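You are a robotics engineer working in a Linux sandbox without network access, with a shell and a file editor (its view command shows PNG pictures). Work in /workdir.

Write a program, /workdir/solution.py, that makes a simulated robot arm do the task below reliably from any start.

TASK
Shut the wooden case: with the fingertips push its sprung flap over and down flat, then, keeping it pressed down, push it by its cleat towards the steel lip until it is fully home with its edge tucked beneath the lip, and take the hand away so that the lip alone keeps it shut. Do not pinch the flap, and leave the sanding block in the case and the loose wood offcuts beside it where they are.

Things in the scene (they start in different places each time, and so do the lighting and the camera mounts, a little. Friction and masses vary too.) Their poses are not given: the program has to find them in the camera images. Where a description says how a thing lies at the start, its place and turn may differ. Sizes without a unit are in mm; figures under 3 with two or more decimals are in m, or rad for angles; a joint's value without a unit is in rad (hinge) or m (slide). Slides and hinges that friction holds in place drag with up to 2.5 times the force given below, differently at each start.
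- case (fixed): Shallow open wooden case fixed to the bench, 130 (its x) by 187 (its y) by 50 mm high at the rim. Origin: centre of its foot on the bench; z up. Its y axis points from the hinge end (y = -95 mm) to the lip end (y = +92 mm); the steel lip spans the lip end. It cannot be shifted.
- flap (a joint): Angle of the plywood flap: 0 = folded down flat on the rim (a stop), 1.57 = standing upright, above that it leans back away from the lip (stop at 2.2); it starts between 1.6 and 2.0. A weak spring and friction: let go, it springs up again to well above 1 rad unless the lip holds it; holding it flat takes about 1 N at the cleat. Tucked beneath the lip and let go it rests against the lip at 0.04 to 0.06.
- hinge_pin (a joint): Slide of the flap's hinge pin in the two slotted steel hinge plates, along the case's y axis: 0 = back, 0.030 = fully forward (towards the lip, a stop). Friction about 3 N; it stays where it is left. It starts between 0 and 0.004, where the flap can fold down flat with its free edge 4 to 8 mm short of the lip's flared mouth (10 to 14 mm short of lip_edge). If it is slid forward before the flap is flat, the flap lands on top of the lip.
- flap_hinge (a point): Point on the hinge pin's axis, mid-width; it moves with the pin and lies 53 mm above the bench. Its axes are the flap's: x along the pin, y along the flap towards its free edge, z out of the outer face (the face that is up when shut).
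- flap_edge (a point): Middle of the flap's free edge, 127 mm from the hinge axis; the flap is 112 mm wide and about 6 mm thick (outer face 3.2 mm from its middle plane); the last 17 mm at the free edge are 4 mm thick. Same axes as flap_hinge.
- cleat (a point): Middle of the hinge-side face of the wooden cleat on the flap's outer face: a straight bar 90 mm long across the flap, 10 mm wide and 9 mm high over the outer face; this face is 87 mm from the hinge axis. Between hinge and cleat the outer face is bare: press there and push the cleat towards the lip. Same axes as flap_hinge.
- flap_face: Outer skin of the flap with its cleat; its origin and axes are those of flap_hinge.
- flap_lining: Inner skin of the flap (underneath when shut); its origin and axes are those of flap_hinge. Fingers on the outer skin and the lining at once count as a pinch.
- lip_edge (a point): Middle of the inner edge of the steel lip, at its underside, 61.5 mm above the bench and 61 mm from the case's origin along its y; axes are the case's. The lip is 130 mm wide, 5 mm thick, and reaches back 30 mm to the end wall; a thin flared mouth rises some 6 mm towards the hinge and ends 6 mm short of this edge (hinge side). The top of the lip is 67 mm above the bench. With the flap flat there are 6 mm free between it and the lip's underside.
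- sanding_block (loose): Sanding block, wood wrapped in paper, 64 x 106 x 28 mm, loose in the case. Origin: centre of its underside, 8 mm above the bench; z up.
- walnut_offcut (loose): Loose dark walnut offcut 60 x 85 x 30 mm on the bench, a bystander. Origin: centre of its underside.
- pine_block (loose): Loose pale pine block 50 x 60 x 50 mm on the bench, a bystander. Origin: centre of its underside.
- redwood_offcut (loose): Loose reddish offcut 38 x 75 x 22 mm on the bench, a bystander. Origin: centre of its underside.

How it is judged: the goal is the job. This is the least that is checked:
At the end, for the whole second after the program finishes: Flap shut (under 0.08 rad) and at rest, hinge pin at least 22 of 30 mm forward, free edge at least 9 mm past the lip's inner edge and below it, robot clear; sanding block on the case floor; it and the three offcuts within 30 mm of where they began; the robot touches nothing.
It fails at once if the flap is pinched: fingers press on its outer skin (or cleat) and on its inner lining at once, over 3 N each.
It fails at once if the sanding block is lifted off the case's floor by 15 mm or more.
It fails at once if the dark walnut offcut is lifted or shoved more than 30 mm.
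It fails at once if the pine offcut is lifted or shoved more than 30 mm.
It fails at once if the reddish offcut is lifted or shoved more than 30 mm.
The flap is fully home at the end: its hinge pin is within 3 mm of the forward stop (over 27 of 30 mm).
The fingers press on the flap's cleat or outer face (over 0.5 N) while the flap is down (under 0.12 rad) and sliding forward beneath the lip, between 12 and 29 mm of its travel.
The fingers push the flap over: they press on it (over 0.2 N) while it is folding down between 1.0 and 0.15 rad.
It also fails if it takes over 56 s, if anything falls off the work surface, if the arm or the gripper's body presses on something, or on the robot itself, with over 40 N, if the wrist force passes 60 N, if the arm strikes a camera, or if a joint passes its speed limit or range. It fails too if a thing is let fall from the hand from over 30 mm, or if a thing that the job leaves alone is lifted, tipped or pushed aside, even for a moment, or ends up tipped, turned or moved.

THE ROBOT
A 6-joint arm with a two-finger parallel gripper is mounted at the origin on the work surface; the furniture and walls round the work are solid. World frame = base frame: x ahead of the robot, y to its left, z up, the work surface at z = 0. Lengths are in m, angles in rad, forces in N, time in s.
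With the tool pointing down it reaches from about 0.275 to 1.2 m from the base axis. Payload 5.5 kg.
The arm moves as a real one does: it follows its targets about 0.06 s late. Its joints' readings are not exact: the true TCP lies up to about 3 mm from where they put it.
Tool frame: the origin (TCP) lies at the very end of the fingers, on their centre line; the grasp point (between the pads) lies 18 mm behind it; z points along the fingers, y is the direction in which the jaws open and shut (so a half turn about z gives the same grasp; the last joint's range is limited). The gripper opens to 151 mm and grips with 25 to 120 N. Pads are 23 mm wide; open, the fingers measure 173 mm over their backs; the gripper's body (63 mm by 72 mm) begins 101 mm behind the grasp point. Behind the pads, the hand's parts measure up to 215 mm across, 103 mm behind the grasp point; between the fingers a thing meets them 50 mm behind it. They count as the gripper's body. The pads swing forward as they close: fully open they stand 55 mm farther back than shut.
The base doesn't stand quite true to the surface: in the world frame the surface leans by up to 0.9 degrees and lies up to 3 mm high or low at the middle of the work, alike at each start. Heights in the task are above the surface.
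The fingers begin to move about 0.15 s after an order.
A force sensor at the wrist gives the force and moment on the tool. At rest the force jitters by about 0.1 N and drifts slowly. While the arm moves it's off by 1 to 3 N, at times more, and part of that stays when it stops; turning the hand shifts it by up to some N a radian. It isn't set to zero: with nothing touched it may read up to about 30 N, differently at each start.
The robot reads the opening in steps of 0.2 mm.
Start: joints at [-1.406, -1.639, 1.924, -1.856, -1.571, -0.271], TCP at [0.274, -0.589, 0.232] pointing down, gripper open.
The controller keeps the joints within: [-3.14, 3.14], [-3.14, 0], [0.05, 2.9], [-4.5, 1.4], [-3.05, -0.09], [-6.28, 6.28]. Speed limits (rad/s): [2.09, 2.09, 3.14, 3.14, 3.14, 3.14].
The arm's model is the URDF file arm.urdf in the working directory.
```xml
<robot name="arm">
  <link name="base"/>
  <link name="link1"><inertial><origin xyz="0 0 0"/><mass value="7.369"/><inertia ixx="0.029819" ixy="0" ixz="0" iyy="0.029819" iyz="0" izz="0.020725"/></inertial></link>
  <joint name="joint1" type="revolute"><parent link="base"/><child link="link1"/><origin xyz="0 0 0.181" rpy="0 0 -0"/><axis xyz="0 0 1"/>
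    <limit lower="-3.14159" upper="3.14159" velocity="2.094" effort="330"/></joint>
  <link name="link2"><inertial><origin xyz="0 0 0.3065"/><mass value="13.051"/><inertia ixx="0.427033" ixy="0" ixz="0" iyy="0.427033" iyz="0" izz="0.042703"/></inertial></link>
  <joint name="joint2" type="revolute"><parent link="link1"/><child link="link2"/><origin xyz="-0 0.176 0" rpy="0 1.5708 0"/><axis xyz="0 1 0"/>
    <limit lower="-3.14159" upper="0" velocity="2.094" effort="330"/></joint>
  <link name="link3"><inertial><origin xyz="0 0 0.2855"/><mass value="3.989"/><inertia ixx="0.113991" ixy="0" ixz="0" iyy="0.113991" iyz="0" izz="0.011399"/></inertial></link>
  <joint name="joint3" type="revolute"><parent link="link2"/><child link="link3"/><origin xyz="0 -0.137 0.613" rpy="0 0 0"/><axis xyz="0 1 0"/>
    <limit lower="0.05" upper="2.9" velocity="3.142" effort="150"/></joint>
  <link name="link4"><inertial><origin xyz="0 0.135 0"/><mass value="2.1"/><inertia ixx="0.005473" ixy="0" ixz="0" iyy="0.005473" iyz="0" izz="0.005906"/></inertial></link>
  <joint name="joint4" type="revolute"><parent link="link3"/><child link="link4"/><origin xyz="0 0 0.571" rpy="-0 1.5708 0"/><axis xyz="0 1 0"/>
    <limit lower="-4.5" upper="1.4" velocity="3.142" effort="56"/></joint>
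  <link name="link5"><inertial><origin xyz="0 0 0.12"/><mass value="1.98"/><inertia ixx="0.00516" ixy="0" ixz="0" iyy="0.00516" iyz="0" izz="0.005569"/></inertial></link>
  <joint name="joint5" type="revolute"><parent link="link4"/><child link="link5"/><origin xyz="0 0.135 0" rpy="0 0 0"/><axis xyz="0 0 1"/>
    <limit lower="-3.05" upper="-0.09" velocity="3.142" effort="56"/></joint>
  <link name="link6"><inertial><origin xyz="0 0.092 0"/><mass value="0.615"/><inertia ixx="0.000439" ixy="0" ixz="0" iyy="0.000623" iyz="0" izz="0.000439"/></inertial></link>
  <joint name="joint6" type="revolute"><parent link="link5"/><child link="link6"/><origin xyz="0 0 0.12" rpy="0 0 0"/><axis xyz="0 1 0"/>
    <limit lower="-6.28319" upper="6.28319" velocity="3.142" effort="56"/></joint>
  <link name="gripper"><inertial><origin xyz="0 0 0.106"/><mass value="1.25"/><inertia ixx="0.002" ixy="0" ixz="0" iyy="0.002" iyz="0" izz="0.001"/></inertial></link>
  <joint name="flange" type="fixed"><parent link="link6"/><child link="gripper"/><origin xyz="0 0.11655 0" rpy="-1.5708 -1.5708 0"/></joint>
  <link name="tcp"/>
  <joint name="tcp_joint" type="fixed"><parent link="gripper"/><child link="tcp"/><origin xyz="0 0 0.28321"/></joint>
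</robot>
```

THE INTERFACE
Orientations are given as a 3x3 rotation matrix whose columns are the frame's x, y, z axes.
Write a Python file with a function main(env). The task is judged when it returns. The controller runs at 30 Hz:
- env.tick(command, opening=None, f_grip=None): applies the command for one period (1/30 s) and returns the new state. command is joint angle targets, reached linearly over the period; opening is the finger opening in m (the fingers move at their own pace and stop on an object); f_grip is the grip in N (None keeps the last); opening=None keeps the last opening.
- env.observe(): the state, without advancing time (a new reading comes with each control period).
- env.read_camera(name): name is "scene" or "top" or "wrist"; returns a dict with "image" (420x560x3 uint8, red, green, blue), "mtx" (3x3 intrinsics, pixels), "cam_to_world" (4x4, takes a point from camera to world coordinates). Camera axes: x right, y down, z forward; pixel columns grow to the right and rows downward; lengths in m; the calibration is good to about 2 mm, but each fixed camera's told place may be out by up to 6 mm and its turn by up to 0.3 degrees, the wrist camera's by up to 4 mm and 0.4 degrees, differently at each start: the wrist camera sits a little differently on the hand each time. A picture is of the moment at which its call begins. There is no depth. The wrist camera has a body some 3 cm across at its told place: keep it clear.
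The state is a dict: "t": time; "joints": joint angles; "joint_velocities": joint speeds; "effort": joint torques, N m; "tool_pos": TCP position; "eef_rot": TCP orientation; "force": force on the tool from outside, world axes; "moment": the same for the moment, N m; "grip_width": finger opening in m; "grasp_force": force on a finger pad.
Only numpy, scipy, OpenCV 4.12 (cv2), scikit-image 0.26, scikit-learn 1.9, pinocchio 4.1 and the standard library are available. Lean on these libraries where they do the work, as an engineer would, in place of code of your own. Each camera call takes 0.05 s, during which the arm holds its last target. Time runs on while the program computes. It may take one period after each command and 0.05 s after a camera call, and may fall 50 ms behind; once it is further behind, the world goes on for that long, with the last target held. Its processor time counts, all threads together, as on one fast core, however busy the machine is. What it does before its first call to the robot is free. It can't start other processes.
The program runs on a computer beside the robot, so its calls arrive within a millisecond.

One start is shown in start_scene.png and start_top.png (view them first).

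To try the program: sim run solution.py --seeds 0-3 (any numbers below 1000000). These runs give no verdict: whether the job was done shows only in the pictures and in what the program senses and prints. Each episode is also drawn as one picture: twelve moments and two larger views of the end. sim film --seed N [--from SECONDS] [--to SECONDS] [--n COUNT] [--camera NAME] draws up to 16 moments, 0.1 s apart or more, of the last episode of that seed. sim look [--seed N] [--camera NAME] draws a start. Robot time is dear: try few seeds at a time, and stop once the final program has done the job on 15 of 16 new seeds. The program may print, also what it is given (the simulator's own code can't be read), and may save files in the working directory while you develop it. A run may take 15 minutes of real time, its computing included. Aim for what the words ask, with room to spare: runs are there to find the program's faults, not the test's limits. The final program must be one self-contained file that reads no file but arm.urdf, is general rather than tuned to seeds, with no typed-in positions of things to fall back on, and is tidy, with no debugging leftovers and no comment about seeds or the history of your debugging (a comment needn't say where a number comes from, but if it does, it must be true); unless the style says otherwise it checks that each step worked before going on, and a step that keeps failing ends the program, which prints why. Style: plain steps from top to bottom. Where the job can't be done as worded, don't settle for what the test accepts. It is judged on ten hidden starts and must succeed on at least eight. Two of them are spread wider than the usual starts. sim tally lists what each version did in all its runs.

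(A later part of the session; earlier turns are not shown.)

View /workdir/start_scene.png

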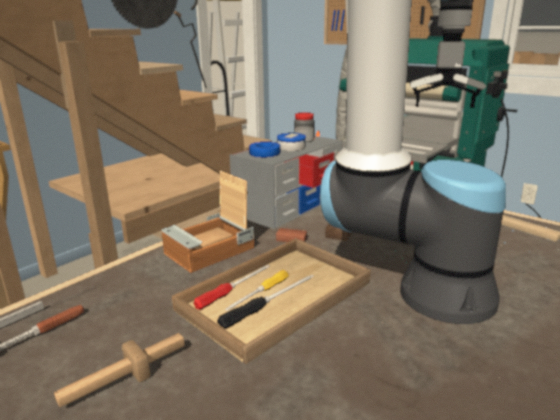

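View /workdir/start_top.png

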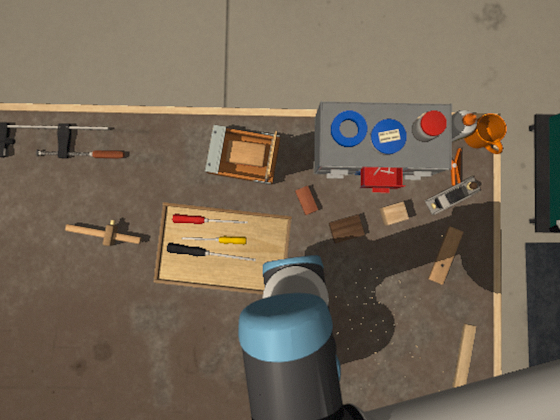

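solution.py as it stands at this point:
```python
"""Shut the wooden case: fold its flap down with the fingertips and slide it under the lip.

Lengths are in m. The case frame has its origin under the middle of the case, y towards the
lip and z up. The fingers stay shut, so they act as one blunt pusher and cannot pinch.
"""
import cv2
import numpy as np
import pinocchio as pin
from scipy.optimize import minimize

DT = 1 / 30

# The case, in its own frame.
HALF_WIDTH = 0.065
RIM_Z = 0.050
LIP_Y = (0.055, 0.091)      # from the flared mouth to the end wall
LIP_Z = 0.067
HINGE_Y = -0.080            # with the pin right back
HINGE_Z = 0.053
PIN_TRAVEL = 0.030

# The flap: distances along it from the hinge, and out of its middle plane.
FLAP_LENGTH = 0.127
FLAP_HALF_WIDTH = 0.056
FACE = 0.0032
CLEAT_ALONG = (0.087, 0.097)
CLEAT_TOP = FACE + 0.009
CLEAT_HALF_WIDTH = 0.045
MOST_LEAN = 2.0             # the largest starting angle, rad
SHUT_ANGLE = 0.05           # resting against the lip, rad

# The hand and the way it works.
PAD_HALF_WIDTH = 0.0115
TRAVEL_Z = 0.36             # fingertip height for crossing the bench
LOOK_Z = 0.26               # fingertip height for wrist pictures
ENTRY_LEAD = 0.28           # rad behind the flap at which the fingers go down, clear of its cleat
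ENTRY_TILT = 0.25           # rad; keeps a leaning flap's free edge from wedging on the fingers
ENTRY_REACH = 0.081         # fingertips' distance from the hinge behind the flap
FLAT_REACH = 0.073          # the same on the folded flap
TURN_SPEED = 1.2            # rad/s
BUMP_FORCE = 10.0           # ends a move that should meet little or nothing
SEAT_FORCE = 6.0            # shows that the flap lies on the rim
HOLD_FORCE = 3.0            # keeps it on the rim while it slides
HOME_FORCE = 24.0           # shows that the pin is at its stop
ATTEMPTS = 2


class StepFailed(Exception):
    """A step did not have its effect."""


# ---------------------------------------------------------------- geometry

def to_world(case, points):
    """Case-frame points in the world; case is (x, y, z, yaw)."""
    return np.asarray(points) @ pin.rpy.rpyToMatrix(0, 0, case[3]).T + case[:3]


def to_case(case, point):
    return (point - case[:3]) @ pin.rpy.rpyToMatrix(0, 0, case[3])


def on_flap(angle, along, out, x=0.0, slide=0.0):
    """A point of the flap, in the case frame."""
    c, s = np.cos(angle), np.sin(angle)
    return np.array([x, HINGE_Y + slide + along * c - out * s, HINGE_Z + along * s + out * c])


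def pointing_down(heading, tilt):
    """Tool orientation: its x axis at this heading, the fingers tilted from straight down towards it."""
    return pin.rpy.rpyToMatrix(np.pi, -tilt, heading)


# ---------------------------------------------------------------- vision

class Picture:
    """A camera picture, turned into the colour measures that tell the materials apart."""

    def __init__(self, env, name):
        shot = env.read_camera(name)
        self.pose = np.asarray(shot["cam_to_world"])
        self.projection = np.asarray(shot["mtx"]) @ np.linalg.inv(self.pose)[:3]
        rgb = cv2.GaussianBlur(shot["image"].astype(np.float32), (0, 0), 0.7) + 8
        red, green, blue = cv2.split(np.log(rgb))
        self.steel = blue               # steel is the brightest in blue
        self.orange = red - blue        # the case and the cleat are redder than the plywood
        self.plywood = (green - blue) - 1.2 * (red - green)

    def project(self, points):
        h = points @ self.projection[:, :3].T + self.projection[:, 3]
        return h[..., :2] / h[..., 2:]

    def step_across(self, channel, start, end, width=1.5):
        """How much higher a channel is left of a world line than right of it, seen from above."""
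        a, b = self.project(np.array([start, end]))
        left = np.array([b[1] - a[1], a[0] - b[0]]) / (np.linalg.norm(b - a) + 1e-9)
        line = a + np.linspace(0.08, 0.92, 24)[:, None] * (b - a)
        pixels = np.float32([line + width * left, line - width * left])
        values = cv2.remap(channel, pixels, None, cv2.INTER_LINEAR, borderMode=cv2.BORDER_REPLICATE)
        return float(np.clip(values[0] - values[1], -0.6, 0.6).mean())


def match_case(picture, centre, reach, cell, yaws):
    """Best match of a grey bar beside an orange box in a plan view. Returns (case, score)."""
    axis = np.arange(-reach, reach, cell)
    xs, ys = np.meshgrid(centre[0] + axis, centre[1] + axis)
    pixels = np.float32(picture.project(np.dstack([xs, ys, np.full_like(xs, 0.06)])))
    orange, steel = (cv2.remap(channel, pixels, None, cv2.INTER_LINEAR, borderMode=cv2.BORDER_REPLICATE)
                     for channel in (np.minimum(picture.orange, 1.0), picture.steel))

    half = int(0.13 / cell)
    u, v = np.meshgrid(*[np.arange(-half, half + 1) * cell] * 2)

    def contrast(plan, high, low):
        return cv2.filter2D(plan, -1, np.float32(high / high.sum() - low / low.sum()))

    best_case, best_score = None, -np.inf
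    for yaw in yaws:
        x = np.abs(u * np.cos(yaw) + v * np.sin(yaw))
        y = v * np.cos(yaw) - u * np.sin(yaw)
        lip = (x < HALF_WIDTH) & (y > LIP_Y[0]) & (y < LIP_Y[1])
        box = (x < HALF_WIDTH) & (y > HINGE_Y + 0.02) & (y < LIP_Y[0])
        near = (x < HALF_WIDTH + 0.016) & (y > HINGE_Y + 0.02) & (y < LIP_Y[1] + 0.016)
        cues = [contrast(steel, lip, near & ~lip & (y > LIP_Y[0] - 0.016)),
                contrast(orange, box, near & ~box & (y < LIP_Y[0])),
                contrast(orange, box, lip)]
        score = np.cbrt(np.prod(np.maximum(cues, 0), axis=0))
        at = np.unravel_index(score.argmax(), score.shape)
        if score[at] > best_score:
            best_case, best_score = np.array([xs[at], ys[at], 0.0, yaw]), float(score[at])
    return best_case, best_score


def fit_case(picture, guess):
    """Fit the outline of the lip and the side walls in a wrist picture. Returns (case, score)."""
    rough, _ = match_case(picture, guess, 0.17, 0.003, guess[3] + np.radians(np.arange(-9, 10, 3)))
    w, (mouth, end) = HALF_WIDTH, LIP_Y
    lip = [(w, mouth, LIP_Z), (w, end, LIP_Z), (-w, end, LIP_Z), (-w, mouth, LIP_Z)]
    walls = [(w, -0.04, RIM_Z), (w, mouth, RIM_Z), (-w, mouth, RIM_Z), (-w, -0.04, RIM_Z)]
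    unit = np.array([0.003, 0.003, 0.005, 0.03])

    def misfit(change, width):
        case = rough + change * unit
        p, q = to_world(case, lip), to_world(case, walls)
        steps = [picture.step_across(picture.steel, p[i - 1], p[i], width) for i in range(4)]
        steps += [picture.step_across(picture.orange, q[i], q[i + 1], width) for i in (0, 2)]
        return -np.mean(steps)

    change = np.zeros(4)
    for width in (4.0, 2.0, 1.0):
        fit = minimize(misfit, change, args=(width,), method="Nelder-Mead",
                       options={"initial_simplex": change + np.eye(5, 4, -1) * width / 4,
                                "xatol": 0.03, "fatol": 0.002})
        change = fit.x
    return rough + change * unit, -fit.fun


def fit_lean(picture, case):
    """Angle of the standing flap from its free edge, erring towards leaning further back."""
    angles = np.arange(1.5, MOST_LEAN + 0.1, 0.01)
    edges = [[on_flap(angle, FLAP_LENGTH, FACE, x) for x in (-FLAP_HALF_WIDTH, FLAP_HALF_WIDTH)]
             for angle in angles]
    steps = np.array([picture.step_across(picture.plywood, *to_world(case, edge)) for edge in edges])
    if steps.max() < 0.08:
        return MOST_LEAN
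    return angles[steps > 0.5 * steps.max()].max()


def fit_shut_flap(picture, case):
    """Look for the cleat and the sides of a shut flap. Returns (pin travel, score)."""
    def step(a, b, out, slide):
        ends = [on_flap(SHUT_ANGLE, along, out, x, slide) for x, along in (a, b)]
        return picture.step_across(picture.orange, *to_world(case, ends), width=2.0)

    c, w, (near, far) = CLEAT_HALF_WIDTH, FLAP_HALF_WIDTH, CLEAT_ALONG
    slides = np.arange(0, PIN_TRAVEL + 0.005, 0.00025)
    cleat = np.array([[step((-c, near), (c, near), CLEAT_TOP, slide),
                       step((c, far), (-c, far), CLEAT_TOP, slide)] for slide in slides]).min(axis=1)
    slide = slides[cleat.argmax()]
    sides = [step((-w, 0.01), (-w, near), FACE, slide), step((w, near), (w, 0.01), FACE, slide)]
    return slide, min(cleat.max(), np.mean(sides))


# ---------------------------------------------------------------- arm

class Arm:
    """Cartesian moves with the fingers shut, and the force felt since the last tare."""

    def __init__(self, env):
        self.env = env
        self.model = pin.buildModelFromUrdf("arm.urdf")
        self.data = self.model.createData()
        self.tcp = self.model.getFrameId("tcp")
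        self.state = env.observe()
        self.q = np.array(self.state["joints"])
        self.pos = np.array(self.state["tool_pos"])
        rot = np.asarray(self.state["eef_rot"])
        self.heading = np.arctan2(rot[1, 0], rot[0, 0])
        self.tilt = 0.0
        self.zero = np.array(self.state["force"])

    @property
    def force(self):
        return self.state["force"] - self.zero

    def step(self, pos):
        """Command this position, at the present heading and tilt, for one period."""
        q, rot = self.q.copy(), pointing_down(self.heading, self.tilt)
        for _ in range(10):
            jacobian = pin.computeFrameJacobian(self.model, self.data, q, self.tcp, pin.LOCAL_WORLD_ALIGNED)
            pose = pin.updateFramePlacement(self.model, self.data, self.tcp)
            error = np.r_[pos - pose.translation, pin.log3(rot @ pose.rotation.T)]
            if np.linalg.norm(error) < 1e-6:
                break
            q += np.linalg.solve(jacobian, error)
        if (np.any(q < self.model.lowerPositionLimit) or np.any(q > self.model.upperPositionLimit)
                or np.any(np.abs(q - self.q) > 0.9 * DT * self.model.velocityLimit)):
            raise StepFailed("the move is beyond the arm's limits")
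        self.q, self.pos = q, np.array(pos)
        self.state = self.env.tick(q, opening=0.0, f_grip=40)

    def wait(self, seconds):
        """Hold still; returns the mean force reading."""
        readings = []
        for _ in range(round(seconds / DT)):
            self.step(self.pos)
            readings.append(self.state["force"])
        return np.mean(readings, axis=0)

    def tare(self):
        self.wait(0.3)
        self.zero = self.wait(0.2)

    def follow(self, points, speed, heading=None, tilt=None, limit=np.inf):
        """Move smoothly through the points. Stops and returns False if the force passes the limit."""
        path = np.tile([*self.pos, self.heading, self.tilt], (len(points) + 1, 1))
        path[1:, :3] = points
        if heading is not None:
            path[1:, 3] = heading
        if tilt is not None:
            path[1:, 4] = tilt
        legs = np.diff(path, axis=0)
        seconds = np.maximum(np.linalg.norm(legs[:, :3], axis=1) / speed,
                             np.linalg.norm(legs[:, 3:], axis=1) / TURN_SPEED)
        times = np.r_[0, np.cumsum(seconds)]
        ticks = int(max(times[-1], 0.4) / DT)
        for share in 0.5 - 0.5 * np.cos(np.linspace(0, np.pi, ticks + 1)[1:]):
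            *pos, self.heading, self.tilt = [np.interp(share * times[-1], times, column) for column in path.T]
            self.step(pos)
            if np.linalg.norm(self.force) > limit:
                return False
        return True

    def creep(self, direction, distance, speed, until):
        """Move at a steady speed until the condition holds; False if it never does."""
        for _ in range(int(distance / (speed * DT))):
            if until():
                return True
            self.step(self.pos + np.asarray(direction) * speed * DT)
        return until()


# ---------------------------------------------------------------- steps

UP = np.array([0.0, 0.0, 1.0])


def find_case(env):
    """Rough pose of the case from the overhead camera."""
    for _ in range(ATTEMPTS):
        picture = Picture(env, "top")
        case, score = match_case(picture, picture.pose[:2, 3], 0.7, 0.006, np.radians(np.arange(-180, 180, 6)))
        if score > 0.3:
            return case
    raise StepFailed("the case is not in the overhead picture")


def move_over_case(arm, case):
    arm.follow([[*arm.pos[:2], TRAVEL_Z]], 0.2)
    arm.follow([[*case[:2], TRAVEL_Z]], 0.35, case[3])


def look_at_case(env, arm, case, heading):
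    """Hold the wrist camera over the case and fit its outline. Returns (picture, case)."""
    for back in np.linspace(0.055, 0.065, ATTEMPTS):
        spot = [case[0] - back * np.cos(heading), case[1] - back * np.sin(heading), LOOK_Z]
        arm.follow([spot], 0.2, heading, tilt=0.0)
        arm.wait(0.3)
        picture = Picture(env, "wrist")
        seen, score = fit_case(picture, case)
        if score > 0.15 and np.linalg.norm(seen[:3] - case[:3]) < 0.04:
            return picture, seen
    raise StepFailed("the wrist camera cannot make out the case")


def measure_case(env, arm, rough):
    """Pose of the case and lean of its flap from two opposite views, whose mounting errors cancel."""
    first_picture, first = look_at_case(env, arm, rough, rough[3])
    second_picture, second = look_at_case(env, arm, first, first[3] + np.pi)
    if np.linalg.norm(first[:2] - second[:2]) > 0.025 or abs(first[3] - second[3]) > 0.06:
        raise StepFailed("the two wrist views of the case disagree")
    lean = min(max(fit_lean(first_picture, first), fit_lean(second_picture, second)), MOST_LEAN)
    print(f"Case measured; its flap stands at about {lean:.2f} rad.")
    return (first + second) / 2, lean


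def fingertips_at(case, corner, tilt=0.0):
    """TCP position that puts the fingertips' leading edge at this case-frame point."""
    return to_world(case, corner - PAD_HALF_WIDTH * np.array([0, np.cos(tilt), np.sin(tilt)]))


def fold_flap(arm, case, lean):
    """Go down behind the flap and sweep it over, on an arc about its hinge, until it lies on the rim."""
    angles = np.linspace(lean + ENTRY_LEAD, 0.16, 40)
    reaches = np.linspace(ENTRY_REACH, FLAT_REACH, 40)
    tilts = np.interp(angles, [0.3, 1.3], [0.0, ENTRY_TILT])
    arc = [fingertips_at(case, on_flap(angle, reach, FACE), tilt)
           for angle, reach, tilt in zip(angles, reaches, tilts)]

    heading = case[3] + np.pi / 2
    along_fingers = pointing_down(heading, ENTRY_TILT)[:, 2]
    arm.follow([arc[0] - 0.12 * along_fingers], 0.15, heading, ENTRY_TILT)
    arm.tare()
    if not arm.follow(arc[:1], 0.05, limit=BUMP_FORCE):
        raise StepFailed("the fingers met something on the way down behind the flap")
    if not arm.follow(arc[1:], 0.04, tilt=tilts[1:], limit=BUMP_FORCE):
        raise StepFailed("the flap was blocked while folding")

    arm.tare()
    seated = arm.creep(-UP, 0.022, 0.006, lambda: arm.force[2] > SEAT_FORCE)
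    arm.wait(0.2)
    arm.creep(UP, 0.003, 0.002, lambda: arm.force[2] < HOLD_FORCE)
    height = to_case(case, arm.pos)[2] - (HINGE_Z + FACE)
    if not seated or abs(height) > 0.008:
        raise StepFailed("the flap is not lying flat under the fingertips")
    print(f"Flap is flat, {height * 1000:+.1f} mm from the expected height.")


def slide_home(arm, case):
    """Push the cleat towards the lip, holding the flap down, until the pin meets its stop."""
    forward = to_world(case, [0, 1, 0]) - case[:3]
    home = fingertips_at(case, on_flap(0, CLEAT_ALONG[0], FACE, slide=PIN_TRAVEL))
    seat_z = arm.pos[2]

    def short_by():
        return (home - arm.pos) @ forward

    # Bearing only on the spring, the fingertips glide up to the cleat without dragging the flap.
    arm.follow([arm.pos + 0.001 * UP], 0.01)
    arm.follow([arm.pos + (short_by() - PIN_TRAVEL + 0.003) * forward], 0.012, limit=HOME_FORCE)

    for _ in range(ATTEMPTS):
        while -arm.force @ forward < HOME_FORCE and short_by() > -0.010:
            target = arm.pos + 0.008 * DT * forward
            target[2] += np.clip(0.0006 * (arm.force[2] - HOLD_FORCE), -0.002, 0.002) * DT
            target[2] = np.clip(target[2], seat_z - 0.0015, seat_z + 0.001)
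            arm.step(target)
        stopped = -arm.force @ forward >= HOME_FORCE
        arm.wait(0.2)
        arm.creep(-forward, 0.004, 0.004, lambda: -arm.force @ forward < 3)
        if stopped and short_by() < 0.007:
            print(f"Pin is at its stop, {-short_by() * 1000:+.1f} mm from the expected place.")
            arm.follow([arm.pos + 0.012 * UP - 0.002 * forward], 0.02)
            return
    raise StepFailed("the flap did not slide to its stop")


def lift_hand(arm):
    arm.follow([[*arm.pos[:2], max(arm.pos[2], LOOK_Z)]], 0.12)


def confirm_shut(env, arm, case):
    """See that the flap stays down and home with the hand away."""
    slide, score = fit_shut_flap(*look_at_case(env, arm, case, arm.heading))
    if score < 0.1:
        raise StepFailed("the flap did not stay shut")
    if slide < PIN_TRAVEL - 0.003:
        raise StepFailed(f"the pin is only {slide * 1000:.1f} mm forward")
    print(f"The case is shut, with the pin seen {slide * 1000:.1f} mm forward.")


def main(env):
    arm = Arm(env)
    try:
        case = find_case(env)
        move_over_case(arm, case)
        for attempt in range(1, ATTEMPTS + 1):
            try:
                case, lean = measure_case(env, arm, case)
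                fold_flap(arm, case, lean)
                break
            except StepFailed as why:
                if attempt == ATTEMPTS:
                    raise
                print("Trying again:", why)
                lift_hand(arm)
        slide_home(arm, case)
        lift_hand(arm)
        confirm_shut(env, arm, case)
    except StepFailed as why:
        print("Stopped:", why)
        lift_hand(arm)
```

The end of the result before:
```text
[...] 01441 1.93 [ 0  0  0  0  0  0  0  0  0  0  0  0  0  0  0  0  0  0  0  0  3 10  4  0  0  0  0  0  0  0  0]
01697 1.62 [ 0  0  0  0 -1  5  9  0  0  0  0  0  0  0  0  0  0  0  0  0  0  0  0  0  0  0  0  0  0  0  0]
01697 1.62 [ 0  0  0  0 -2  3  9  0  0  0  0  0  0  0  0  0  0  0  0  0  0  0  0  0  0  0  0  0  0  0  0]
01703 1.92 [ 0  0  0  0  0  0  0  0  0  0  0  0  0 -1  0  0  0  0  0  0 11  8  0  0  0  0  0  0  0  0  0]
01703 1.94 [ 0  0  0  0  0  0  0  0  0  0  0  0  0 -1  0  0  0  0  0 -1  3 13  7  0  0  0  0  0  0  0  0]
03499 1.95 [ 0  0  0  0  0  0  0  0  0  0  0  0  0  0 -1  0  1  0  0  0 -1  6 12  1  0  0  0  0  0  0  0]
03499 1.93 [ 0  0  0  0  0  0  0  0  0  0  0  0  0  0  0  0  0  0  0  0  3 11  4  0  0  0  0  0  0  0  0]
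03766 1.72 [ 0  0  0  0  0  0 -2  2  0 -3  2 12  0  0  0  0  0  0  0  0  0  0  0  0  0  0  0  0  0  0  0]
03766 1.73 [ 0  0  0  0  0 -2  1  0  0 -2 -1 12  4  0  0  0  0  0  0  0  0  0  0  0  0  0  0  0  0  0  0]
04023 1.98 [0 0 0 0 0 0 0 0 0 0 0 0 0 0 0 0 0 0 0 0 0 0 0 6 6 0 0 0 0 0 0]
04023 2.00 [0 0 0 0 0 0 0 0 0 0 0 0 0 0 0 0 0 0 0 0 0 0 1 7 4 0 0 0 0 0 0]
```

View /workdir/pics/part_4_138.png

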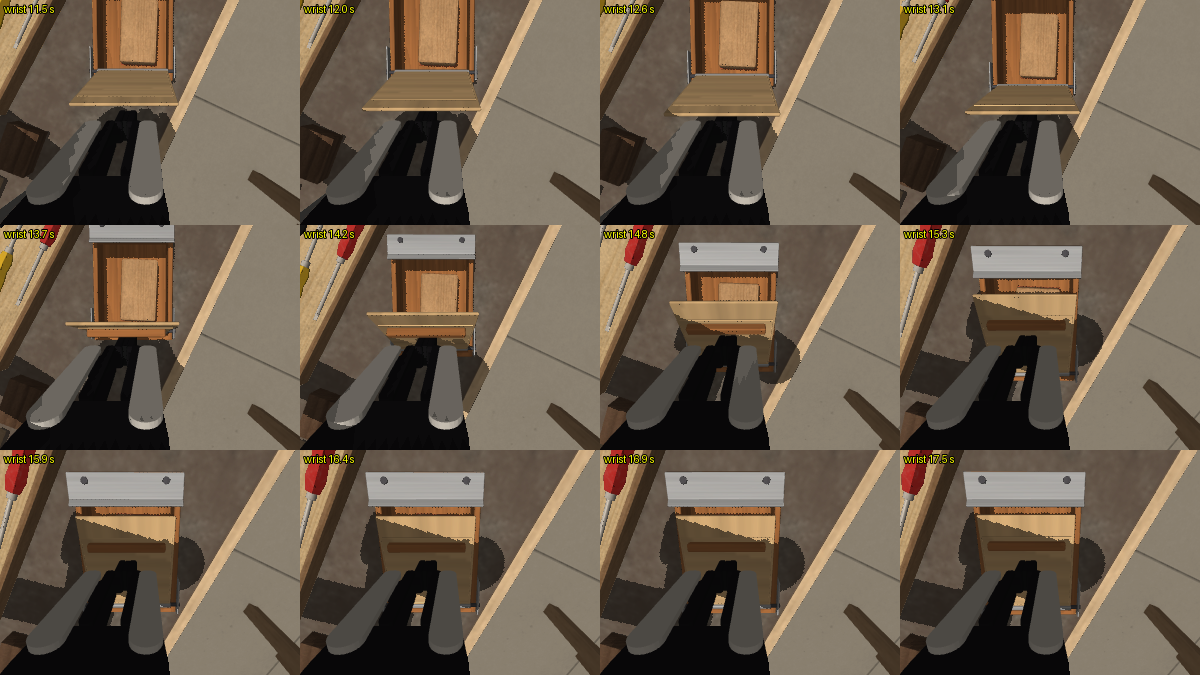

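```bash
cd /workdir; sed -i 's/steps.max() < 0.08/steps.max() < 0.06/' solution.py; cat solution.py; sim run solution.py --seeds 2000-2003
```

```text
"""Shut the wooden case: fold its flap down with the fingertips and slide it under the lip.

Lengths are in m. The case frame has its origin under the middle of the case, y towards the
lip and z up. The fingers stay shut, so they act as one blunt pusher and cannot pinch.
"""
import cv2
import numpy as np
import pinocchio as pin
from scipy.optimize import minimize

DT = 1 / 30

# The case, in its own frame.
HALF_WIDTH = 0.065
RIM_Z = 0.050
LIP_Y = (0.055, 0.091)      # from the flared mouth to the end wall
LIP_Z = 0.067
HINGE_Y = -0.080            # with the pin right back
HINGE_Z = 0.053
PIN_TRAVEL = 0.030

# The flap: distances along it from the hinge, and out of its middle plane.
FLAP_LENGTH = 0.127
FLAP_HALF_WIDTH = 0.056
FACE = 0.0032
CLEAT_ALONG = (0.087, 0.097)
CLEAT_TOP = FACE + 0.009
CLEAT_HALF_WIDTH = 0.045
MOST_LEAN = 2.0             # the largest starting angle, rad
SHUT_ANGLE = 0.05           # resting against the lip, rad

# The hand and the way it works.
PAD_HALF_WIDTH = 0.0115
TRAVEL_Z = 0.36             # fingertip height for crossing the bench
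LOOK_Z = 0.26               # fingertip height for wrist pictures
ENTRY_LEAD = 0.28           # rad behind the flap at which the fingers go down, clear of its cleat
ENTRY_TILT = 0.25           # rad; keeps a leaning flap's free edge from wedging on the fingers
ENTRY_REACH = 0.081         # fingertips' distance from the hinge behind the flap
FLAT_REACH = 0.073          # the same on the folded flap
TURN_SPEED = 1.2            # rad/s
BUMP_FORCE = 10.0           # ends a move that should meet little or nothing
SEAT_FORCE = 6.0            # shows that the flap lies on the rim
HOLD_FORCE = 3.0            # keeps it on the rim while it slides
HOME_FORCE = 24.0           # shows that the pin is at its stop
ATTEMPTS = 2


class StepFailed(Exception):
    """A step did not have its effect."""


# ---------------------------------------------------------------- geometry

def to_world(case, points):
    """Case-frame points in the world; case is (x, y, z, yaw)."""
    return np.asarray(points) @ pin.rpy.rpyToMatrix(0, 0, case[3]).T + case[:3]


def to_case(case, point):
    return (point - case[:3]) @ pin.rpy.rpyToMatrix(0, 0, case[3])


def on_flap(angle, along, out, x=0.0, slide=0.0):
    """A point of the flap, in the case frame."""
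    c, s = np.cos(angle), np.sin(angle)
    return np.array([x, HINGE_Y + slide + along * c - out * s, HINGE_Z + along * s + out * c])


def pointing_down(heading, tilt):
    """Tool orientation: its x axis at this heading, the fingers tilted from straight down towards it."""
    return pin.rpy.rpyToMatrix(np.pi, -tilt, heading)


# ---------------------------------------------------------------- vision

class Picture:
    """A camera picture, turned into the colour measures that tell the materials apart."""

    def __init__(self, env, name):
        shot = env.read_camera(name)
        self.pose = np.asarray(shot["cam_to_world"])
        self.projection = np.asarray(shot["mtx"]) @ np.linalg.inv(self.pose)[:3]
        rgb = cv2.GaussianBlur(shot["image"].astype(np.float32), (0, 0), 0.7) + 8
        red, green, blue = cv2.split(np.log(rgb))
        self.steel = blue               # steel is the brightest in blue
        self.orange = red - blue        # the case and the cleat are redder than the plywood
        self.plywood = (green - blue) - 1.2 * (red - green)

    def project(self, points):
        h = points @ self.projection[:, :3].T + self.projection[:, 3]
        return h[..., :2] / h[..., 2:]

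    def step_across(self, channel, start, end, width=1.5):
        """How much higher a channel is left of a world line than right of it, seen from above."""
        a, b = self.project(np.array([start, end]))
        left = np.array([b[1] - a[1], a[0] - b[0]]) / (np.linalg.norm(b - a) + 1e-9)
        line = a + np.linspace(0.08, 0.92, 24)[:, None] * (b - a)
        pixels = np.float32([line + width * left, line - width * left])
        values = cv2.remap(channel, pixels, None, cv2.INTER_LINEAR, borderMode=cv2.BORDER_REPLICATE)
        return float(np.clip(values[0] - values[1], -0.6, 0.6).mean())


def match_case(picture, centre, reach, cell, yaws):
    """Best match of a grey bar beside an orange box in a plan view. Returns (case, score)."""
    axis = np.arange(-reach, reach, cell)
    xs, ys = np.meshgrid(centre[0] + axis, centre[1] + axis)
    pixels = np.float32(picture.project(np.dstack([xs, ys, np.full_like(xs, 0.06)])))
    orange, steel = (cv2.remap(channel, pixels, None, cv2.INTER_LINEAR, borderMode=cv2.BORDER_REPLICATE)
                     for channel in (np.minimum(picture.orange, 1.0), picture.steel))

    half = int(0.13 / cell)
    u, v = np.meshgrid(*[np.arange(-half, half + 1) * cell] * 2)

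    def contrast(plan, high, low):
        return cv2.filter2D(plan, -1, np.float32(high / high.sum() - low / low.sum()))

    best_case, best_score = None, -np.inf
    for yaw in yaws:
        x = np.abs(u * np.cos(yaw) + v * np.sin(yaw))
        y = v * np.cos(yaw) - u * np.sin(yaw)
        lip = (x < HALF_WIDTH) & (y > LIP_Y[0]) & (y < LIP_Y[1])
        box = (x < HALF_WIDTH) & (y > HINGE_Y + 0.02) & (y < LIP_Y[0])
        near = (x < HALF_WIDTH + 0.016) & (y > HINGE_Y + 0.02) & (y < LIP_Y[1] + 0.016)
        cues = [contrast(steel, lip, near & ~lip & (y > LIP_Y[0] - 0.016)),
                contrast(orange, box, near & ~box & (y < LIP_Y[0])),
                contrast(orange, box, lip)]
        score = np.cbrt(np.prod(np.maximum(cues, 0), axis=0))
        at = np.unravel_index(score.argmax(), score.shape)
        if score[at] > best_score:
            best_case, best_score = np.array([xs[at], ys[at], 0.0, yaw]), float(score[at])
    return best_case, best_score


def fit_case(picture, guess):
    """Fit the outline of the lip and the side walls in a wrist picture. Returns (case, score)."""
    rough, _ = match_case(picture, guess, 0.17, 0.003, guess[3] + np.radians(np.arange(-9, 10, 3)))
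    w, (mouth, end) = HALF_WIDTH, LIP_Y
    lip = [(w, mouth, LIP_Z), (w, end, LIP_Z), (-w, end, LIP_Z), (-w, mouth, LIP_Z)]
    walls = [(w, -0.04, RIM_Z), (w, mouth, RIM_Z), (-w, mouth, RIM_Z), (-w, -0.04, RIM_Z)]
    unit = np.array([0.003, 0.003, 0.005, 0.03])

    def misfit(change, width):
        case = rough + change * unit
        p, q = to_world(case, lip), to_world(case, walls)
        steps = [picture.step_across(picture.steel, p[i - 1], p[i], width) for i in range(4)]
        steps += [picture.step_across(picture.orange, q[i], q[i + 1], width) for i in (0, 2)]
        return -np.mean(steps)

    change = np.zeros(4)
    for width in (4.0, 2.0, 1.0):
        fit = minimize(misfit, change, args=(width,), method="Nelder-Mead",
                       options={"initial_simplex": change + np.eye(5, 4, -1) * width / 4,
                                "xatol": 0.03, "fatol": 0.002})
        change = fit.x
    return rough + change * unit, -fit.fun


def fit_lean(picture, case):
    """Angle of the standing flap from its free edge, erring towards leaning further back."""
    angles = np.arange(1.5, MOST_LEAN + 0.1, 0.01)
    edges = [[on_flap(angle, FLAP_LENGTH, FACE, x) for x in (-FLAP_HALF_WIDTH, FLAP_HALF_WIDTH)]
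             for angle in angles]
    steps = np.array([picture.step_across(picture.plywood, *to_world(case, edge)) for edge in edges])
    if steps.max() < 0.06:
        return MOST_LEAN
    return angles[steps > 0.5 * steps.max()].max()


def fit_shut_flap(picture, case):
    """Look for the cleat and the sides of a shut flap. Returns (pin travel, score)."""
    def step(a, b, out, slide):
        ends = [on_flap(SHUT_ANGLE, along, out, x, slide) for x, along in (a, b)]
        return picture.step_across(picture.orange, *to_world(case, ends), width=2.0)

    c, w, (near, far) = CLEAT_HALF_WIDTH, FLAP_HALF_WIDTH, CLEAT_ALONG
    slides = np.arange(0, PIN_TRAVEL + 0.005, 0.00025)
    cleat = np.array([[step((-c, near), (c, near), CLEAT_TOP, slide),
                       step((c, far), (-c, far), CLEAT_TOP, slide)] for slide in slides]).min(axis=1)
    slide = slides[cleat.argmax()]
    sides = [step((-w, 0.01), (-w, near), FACE, slide), step((w, near), (w, 0.01), FACE, slide)]
    return slide, min(cleat.max(), np.mean(sides))


# ---------------------------------------------------------------- arm

class Arm:
    """Cartesian moves with the fingers shut, and the force felt since the last tare."""

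    def __init__(self, env):
        self.env = env
        self.model = pin.buildModelFromUrdf("arm.urdf")
        self.data = self.model.createData()
        self.tcp = self.model.getFrameId("tcp")
        self.state = env.observe()
        self.q = np.array(self.state["joints"])
        self.pos = np.array(self.state["tool_pos"])
        rot = np.asarray(self.state["eef_rot"])
        self.heading = np.arctan2(rot[1, 0], rot[0, 0])
        self.tilt = 0.0
        self.zero = np.array(self.state["force"])

    @property
    def force(self):
        return self.state["force"] - self.zero

    def step(self, pos):
        """Command this position, at the present heading and tilt, for one period."""
        q, rot = self.q.copy(), pointing_down(self.heading, self.tilt)
        for _ in range(10):
            jacobian = pin.computeFrameJacobian(self.model, self.data, q, self.tcp, pin.LOCAL_WORLD_ALIGNED)
            pose = pin.updateFramePlacement(self.model, self.data, self.tcp)
            error = np.r_[pos - pose.translation, pin.log3(rot @ pose.rotation.T)]
            if np.linalg.norm(error) < 1e-6:
                break
            q += np.linalg.solve(jacobian, error)
        if (np.any(q < self.model.lowerPositionLimit) or np.any(q > self.model.upperPositionLimit)
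                or np.any(np.abs(q - self.q) > 0.9 * DT * self.model.velocityLimit)):
            raise StepFailed("the move is beyond the arm's limits")
        self.q, self.pos = q, np.array(pos)
        self.state = self.env.tick(q, opening=0.0, f_grip=40)

    def wait(self, seconds):
        """Hold still; returns the mean force reading."""
        readings = []
        for _ in range(round(seconds / DT)):
            self.step(self.pos)
            readings.append(self.state["force"])
        return np.mean(readings, axis=0)

    def tare(self):
        self.wait(0.3)
        self.zero = self.wait(0.2)

    def follow(self, points, speed, heading=None, tilt=None, limit=np.inf):
        """Move smoothly through the points. Stops and returns False if the force passes the limit."""
        path = np.tile([*self.pos, self.heading, self.tilt], (len(points) + 1, 1))
        path[1:, :3] = points
        if heading is not None:
            path[1:, 3] = heading
        if tilt is not None:
            path[1:, 4] = tilt
        legs = np.diff(path, axis=0)
        seconds = np.maximum(np.linalg.norm(legs[:, :3], axis=1) / speed,
                             np.linalg.norm(legs[:, 3:], axis=1) / TURN_SPEED)
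        times = np.r_[0, np.cumsum(seconds)]
        ticks = int(max(times[-1], 0.4) / DT)
        for share in 0.5 - 0.5 * np.cos(np.linspace(0, np.pi, ticks + 1)[1:]):
            *pos, self.heading, self.tilt = [np.interp(share * times[-1], times, column) for column in path.T]
            self.step(pos)
            if np.linalg.norm(self.force) > limit:
                return False
        return True

    def creep(self, direction, distance, speed, until):
        """Move at a steady speed until the condition holds; False if it never does."""
        for _ in range(int(distance / (speed * DT))):
            if until():
                return True
            self.step(self.pos + np.asarray(direction) * speed * DT)
        return until()


# ---------------------------------------------------------------- steps

UP = np.array([0.0, 0.0, 1.0])


def find_case(env):
    """Rough pose of the case from the overhead camera."""
    for _ in range(ATTEMPTS):
        picture = Picture(env, "top")
        case, score = match_case(picture, picture.pose[:2, 3], 0.7, 0.006, np.radians(np.arange(-180, 180, 6)))
        if score > 0.3:
            return case
    raise StepFailed("the case is not in the overhead picture")


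def move_over_case(arm, case):
    arm.follow([[*arm.pos[:2], TRAVEL_Z]], 0.2)
    arm.follow([[*case[:2], TRAVEL_Z]], 0.35, case[3])


def look_at_case(env, arm, case, heading):
    """Hold the wrist camera over the case and fit its outline. Returns (picture, case)."""
    for back in np.linspace(0.055, 0.065, ATTEMPTS):
        spot = [case[0] - back * np.cos(heading), case[1] - back * np.sin(heading), LOOK_Z]
        arm.follow([spot], 0.2, heading, tilt=0.0)
        arm.wait(0.3)
        picture = Picture(env, "wrist")
        seen, score = fit_case(picture, case)
        if score > 0.15 and np.linalg.norm(seen[:3] - case[:3]) < 0.04:
            return picture, seen
    raise StepFailed("the wrist camera cannot make out the case")


def measure_case(env, arm, rough):
    """Pose of the case and lean of its flap from two opposite views, whose mounting errors cancel."""
    first_picture, first = look_at_case(env, arm, rough, rough[3])
    second_picture, second = look_at_case(env, arm, first, first[3] + np.pi)
    if np.linalg.norm(first[:2] - second[:2]) > 0.025 or abs(first[3] - second[3]) > 0.06:
        raise StepFailed("the two wrist views of the case disagree")
    lean = min(max(fit_lean(first_picture, first), fit_lean(second_picture, second)), MOST_LEAN)
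    print(f"Case measured; its flap stands at about {lean:.2f} rad.")
    return (first + second) / 2, lean


def fingertips_at(case, corner, tilt=0.0):
    """TCP position that puts the fingertips' leading edge at this case-frame point."""
    return to_world(case, corner - PAD_HALF_WIDTH * np.array([0, np.cos(tilt), np.sin(tilt)]))


def fold_flap(arm, case, lean):
    """Go down behind the flap and sweep it over, on an arc about its hinge, until it lies on the rim."""
    angles = np.linspace(lean + ENTRY_LEAD, 0.16, 40)
    reaches = np.linspace(ENTRY_REACH, FLAT_REACH, 40)
    tilts = np.interp(angles, [0.3, 1.3], [0.0, ENTRY_TILT])
    arc = [fingertips_at(case, on_flap(angle, reach, FACE), tilt)
           for angle, reach, tilt in zip(angles, reaches, tilts)]

    heading = case[3] + np.pi / 2
    along_fingers = pointing_down(heading, ENTRY_TILT)[:, 2]
    arm.follow([arc[0] - 0.12 * along_fingers], 0.15, heading, ENTRY_TILT)
    arm.tare()
    if not arm.follow(arc[:1], 0.05, limit=BUMP_FORCE):
        raise StepFailed("the fingers met something on the way down behind the flap")
    if not arm.follow(arc[1:], 0.04, tilt=tilts[1:], limit=BUMP_FORCE):
        raise StepFailed("the flap was blocked while folding")

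    arm.tare()
    seated = arm.creep(-UP, 0.022, 0.006, lambda: arm.force[2] > SEAT_FORCE)
    arm.wait(0.2)
    arm.creep(UP, 0.003, 0.002, lambda: arm.force[2] < HOLD_FORCE)
    height = to_case(case, arm.pos)[2] - (HINGE_Z + FACE)
    if not seated or abs(height) > 0.008:
        raise StepFailed("the flap is not lying flat under the fingertips")
    print(f"Flap is flat, {height * 1000:+.1f} mm from the expected height.")


def slide_home(arm, case):
    """Push the cleat towards the lip, holding the flap down, until the pin meets its stop."""
    forward = to_world(case, [0, 1, 0]) - case[:3]
    home = fingertips_at(case, on_flap(0, CLEAT_ALONG[0], FACE, slide=PIN_TRAVEL))
    seat_z = arm.pos[2]

    def short_by():
        return (home - arm.pos) @ forward

    # Bearing only on the spring, the fingertips glide up to the cleat without dragging the flap.
    arm.follow([arm.pos + 0.001 * UP], 0.01)
    arm.follow([arm.pos + (short_by() - PIN_TRAVEL + 0.003) * forward], 0.012, limit=HOME_FORCE)

    for _ in range(ATTEMPTS):
        while -arm.force @ forward < HOME_FORCE and short_by() > -0.010:
            target = arm.pos + 0.008 * DT * forward
            target[2] += np.clip(0.0006 * (arm.force[2] - HOLD_FORCE), -0.002, 0.002) * DT
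            target[2] = np.clip(target[2], seat_z - 0.0015, seat_z + 0.001)
            arm.step(target)
        stopped = -arm.force @ forward >= HOME_FORCE
        arm.wait(0.2)
        arm.creep(-forward, 0.004, 0.004, lambda: -arm.force @ forward < 3)
        if stopped and short_by() < 0.007:
            print(f"Pin is at its stop, {-short_by() * 1000:+.1f} mm from the expected place.")
            arm.follow([arm.pos + 0.012 * UP - 0.002 * forward], 0.02)
            return
    raise StepFailed("the flap did not slide to its stop")


def lift_hand(arm):
    arm.follow([[*arm.pos[:2], max(arm.pos[2], LOOK_Z)]], 0.12)


def confirm_shut(env, arm, case):
    """See that the flap stays down and home with the hand away."""
    slide, score = fit_shut_flap(*look_at_case(env, arm, case, arm.heading))
    if score < 0.1:
        raise StepFailed("the flap did not stay shut")
    if slide < PIN_TRAVEL - 0.003:
        raise StepFailed(f"the pin is only {slide * 1000:.1f} mm forward")
    print(f"The case is shut, with the pin seen {slide * 1000:.1f} mm forward.")


def main(env):
    arm = Arm(env)
    try:
        case = find_case(env)
        move_over_case(arm, case)
        for attempt in range(1, ATTEMPTS + 1):
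            try:
                case, lean = measure_case(env, arm, case)
                fold_flap(arm, case, lean)
                break
            except StepFailed as why:
                if attempt == ATTEMPTS:
                    raise
                print("Trying again:", why)
                lift_hand(arm)
        slide_home(arm, case)
        lift_hand(arm)
        confirm_shut(env, arm, case)
    except StepFailed as why:
        print("Stopped:", why)
        lift_hand(arm)
seed 2000: ran (29.13 s, 0.73 s of it while the program computed)
  peaks (forces smoothed over 0.04 s; joint_speed as a share of its limit): {'wrist_N': 24.9, 'joint_speed': 0.6}
  printed:
    Case measured; its flap stands at about 1.68 rad.
    Flap is flat, +0.2 mm from the expected height.
    Pin is at its stop, -0.6 mm from the expected place.
    The case is shut, with the pin seen 30.0 mm forward.
seed 2001: ran (29.83 s, 0.77 s of it while the program computed)
  peaks (forces smoothed over 0.04 s; joint_speed as a share of its limit): {'wrist_N': 24.72, 'joint_speed': 0.6}
  printed:
    Case measured; its flap stands at about 1.91 rad.
    Flap is flat, -0.7 mm from the expected height.
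    Pin is at its stop, -0.5 mm from the expected place.
    The case is shut, with the pin seen 30.0 mm forward.
seed 2002: ran (30.48 s, 0.72 s of it while the program computed)
  peaks (forces smoothed over 0.04 s; joint_speed as a share of its limit): {'wrist_N': 26.91, 'joint_speed': 0.65}
  printed:
    Case measured; its flap stands at about 1.89 rad.
    Flap is flat, -1.5 mm from the expected height.
    Pin is at its stop, -0.2 mm from the expected place.
    The case is shut, with the pin seen 30.0 mm forward.
seed 2003: ran (29.52 s, 0.82 s of it while the program computed)
  peaks (forces smoothed over 0.04 s; joint_speed as a share of its limit): {'wrist_N': 25.9, 'joint_speed': 0.63}
  printed:
    Case measured; its flap stands at about 1.88 rad.
    Flap is flat, +1.9 mm from the expected height.
    Pin is at its stop, +0.1 mm from the expected place.
    The case is shut, with the pin seen 30.0 mm forward.
seed 2000 drawn, picture: /workdir/pics/film_14_2000.png
seed 2001 drawn, picture: /workdir/pics/film_14_2001.png
seed 2002 drawn, picture: /workdir/pics/film_14_2002.png
seed 2003 drawn, picture: /workdir/pics/film_14_2003.png
4 run
```

```bash
cd /workdir; sim run solution.py --seeds 2004-2015 | grep -v drawn; sim tally; python3 - <<'E'
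import cv2,glob,numpy as np
I=[]
for s in range(2000,2016):
    im=cv2.imread(sorted(glob.glob(f'pics/film_*_{s}.png'))[-1])
    a=im[685:915,170:390].copy();cv2.putText(a,str(s),(2,14),0,.5,(0,255,255))
    I.append(np.hstack([a,np.vstack([im[85:200,40:250],im[535:650,940:1150]])]))
cv2.imwrite('m.png',np.vstack([np.hstack(I[4*r:4*r+4]) for r in range(4)]))
E
```

View /workdir/m.png

```text
seed 2004: ran (28.9 s, 0.8 s of it while the program computed)
  peaks (forces smoothed over 0.04 s; joint_speed as a share of its limit): {'wrist_N': 24.6, 'joint_speed': 0.61}
  printed:
    Case measured; its flap stands at about 1.63 rad.
    Flap is flat, +1.5 mm from the expected height.
    Pin is at its stop, -0.6 mm from the expected place.
    The case is shut, with the pin seen 29.8 mm forward.
seed 2005: ran (29.44 s, 0.71 s of it while the program computed)
  peaks (forces smoothed over 0.04 s; joint_speed as a share of its limit): {'wrist_N': 25.88, 'joint_speed': 0.6}
  printed:
    Case measured; its flap stands at about 1.81 rad.
    Flap is flat, +0.5 mm from the expected height.
    Pin is at its stop, -0.6 mm from the expected place.
    The case is shut, with the pin seen 30.2 mm forward.
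seed 2006: ran (29.88 s, 0.55 s of it while the program computed)
  peaks (forces smoothed over 0.04 s; joint_speed as a share of its limit): {'wrist_N': 25.34, 'joint_speed': 0.66}
  printed:
    Case measured; its flap stands at about 1.81 rad.
    Flap is flat, -0.7 mm from the expected height.
    Pin is at its stop, -1.1 mm from the expected place.
    The case is shut, with the pin seen 30.2 mm forward.
seed 2007: ran (29.3 s, 0.8 s of it while the program computed)
  peaks (forces smoothed over 0.04 s; joint_speed as a share of its limit): {'wrist_N': 24.74, 'joint_speed': 0.6}
  printed:
    Case measured; its flap stands at about 1.94 rad.
    Flap is flat, +2.3 mm from the expected height.
    Pin is at its stop, -0.7 mm from the expected place.
    The case is shut, with the pin seen 29.5 mm forward.
seed 2008: ran (29.27 s, 0.77 s of it while the program computed)
  peaks (forces smoothed over 0.04 s; joint_speed as a share of its limit): {'wrist_N': 27.51, 'joint_speed': 0.61}
  printed:
    Case measured; its flap stands at about 1.61 rad.
    Flap is flat, -0.9 mm from the expected height.
    Pin is at its stop, -0.6 mm from the expected place.
    The case is shut, with the pin seen 29.8 mm forward.
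seed 2009: ran (29.87 s, 0.57 s of it while the program computed)
  peaks (forces smoothed over 0.04 s; joint_speed as a share of its limit): {'wrist_N': 25.01, 'joint_speed': 0.66}
  printed:
    Case measured; its flap stands at about 1.79 rad.
    Flap is flat, -0.9 mm from the expected height.
    Pin is at its stop, -1.0 mm from the expected place.
    The case is shut, with the pin seen 29.8 mm forward.
seed 2010: ran (29.95 s, 0.75 s of it while the program computed)
  peaks (forces smoothed over 0.04 s; joint_speed as a share of its limit): {'wrist_N': 26.31, 'joint_speed': 0.62}
  printed:
    Case measured; its flap stands at about 1.86 rad.
    Flap is flat, +1.0 mm from the expected height.
    Pin is at its stop, -0.7 mm from the expected place.
    The case is shut, with the pin seen 29.5 mm forward.
seed 2011: ran (29.08 s, 0.75 s of it while the program computed)
  peaks (forces smoothed over 0.04 s; joint_speed as a share of its limit): {'wrist_N': 25.6, 'joint_speed': 0.62}
  printed:
    Case measured; its flap stands at about 1.62 rad.
    Flap is flat, +0.6 mm from the expected height.
    Pin is at its stop, -0.5 mm from the expected place.
    The case is shut, with the pin seen 30.2 mm forward.
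seed 2012: ran (30.55 s, 0.72 s of it while the program computed)
  peaks (forces smoothed over 0.04 s; joint_speed as a share of its limit): {'wrist_N': 26.02, 'joint_speed': 0.63}
  printed:
    Case measured; its flap stands at about 1.79 rad.
    Flap is flat, -4.5 mm from the expected height.
    Pin is at its stop, -0.6 mm from the expected place.
    The case is shut, with the pin seen 29.8 mm forward.
seed 2013: ran (29.08 s, 0.85 s of it while the program computed)
  peaks (forces smoothed over 0.04 s; joint_speed as a share of its limit): {'wrist_N': 25.25, 'joint_speed': 0.58}
  printed:
    Case measured; its flap stands at about 1.73 rad.
    Flap is flat, +2.2 mm from the expected height.
    Pin is at its stop, -0.2 mm from the expected place.
    The case is shut, with the pin seen 29.2 mm forward.
seed 2014: ran (29.25 s, 0.72 s of it while the program computed)
  peaks (forces smoothed over 0.04 s; joint_speed as a share of its limit): {'wrist_N': 26.4, 'joint_speed': 0.61}
  printed:
    Case measured; its flap stands at about 1.80 rad.
    Flap is flat, +3.0 mm from the expected height.
    Pin is at its stop, -0.5 mm from the expected place.
    The case is shut, with the pin seen 29.2 mm forward.
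seed 2015: ran (30.42 s, 0.79 s of it while the program computed)
  peaks (forces smoothed over 0.04 s; joint_speed as a share of its limit): {'wrist_N': 24.42, 'joint_speed': 0.62}
  printed:
    Case measured; its flap stands at about 1.80 rad.
    Flap is flat, -2.8 mm from the expected height.
    Pin is at its stop, -0.3 mm from the expected place.
    The case is shut, with the pin seen 29.8 mm forward.
12 run
version 1, dev/p0.py: 1 runs, on seeds 0; peak wrist force 0 N, highest fall 0 mm, largest shift of a thing to be left alone 0 mm
version 2, dev/p1.py: 1 runs, on seeds 0; peak wrist force 5 N, highest fall 0 mm, largest shift of a thing to be left alone 0 mm
version 3, dev/d.py: 1 runs, on seeds 0; peak wrist force 23 N, highest fall 0 mm, largest shift of a thing to be left alone 0 mm
version 4, dev/d.py: 4 runs, on seeds 115,117-118,126; peak wrist force 27 N, highest fall 0 mm, largest shift of a thing to be left alone 0 mm
version 5, dev/d.py: 3 runs, on seeds 115,126,138; peak wrist force 26 N, highest fall 0 mm, largest shift of a thing to be left alone 0 mm
version 6, solution.py as it stands: 16 runs, on seeds 2000-2015; peak wrist force 28 N, highest fall 0 mm, largest shift of a thing to be left alone 0 mm
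```

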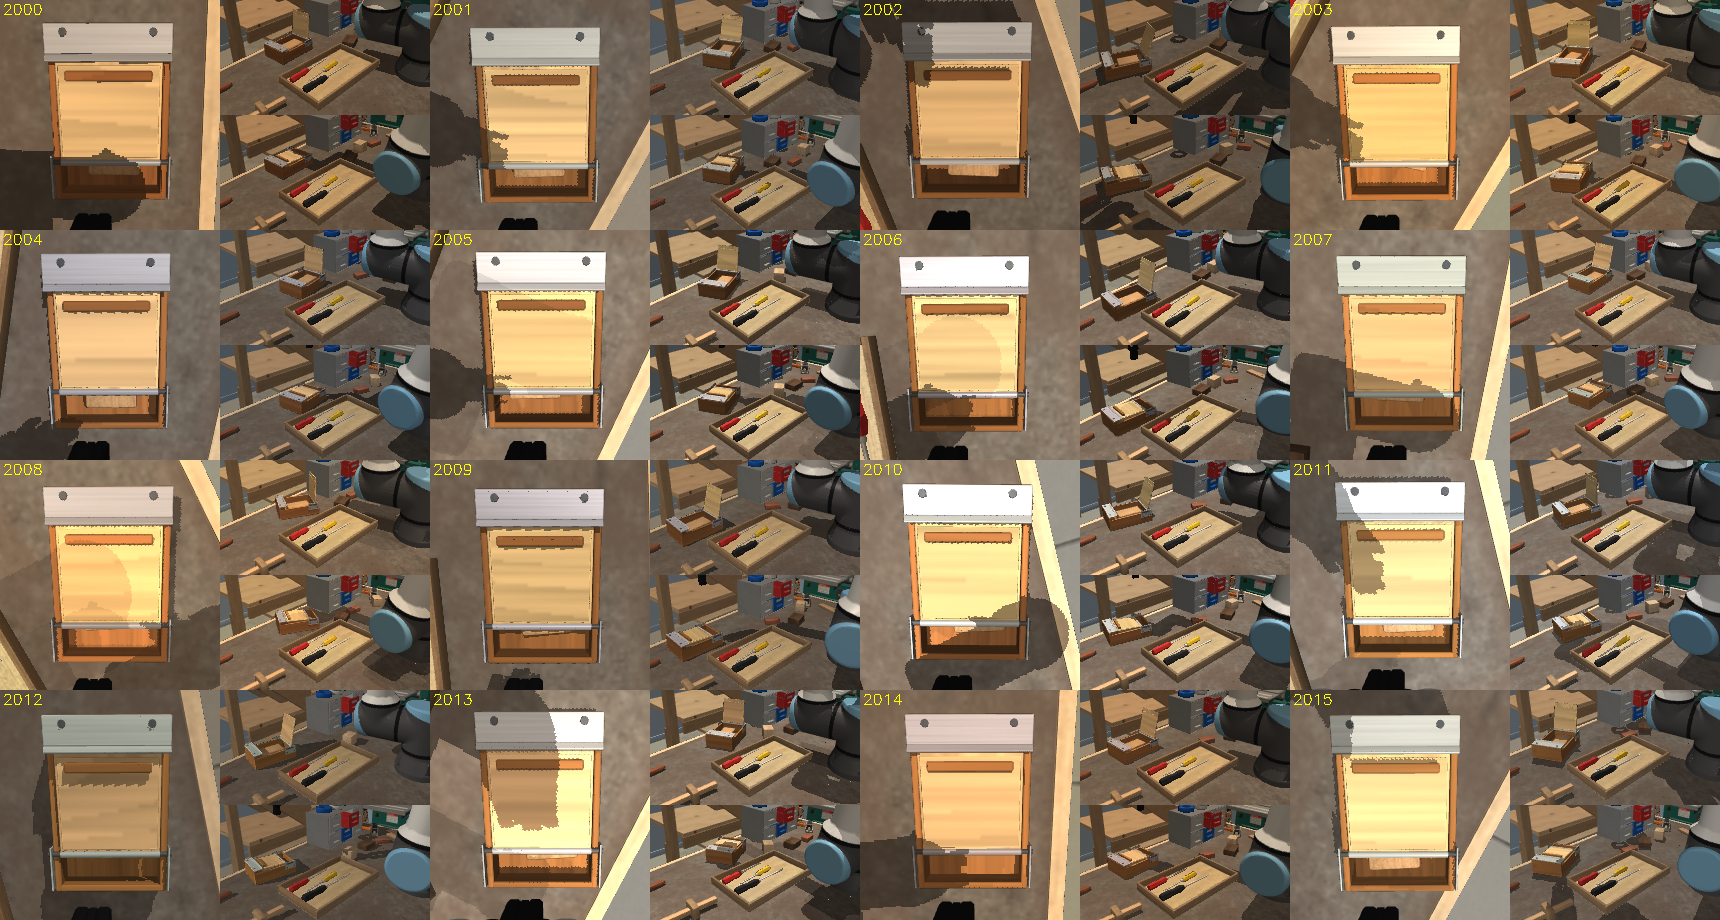

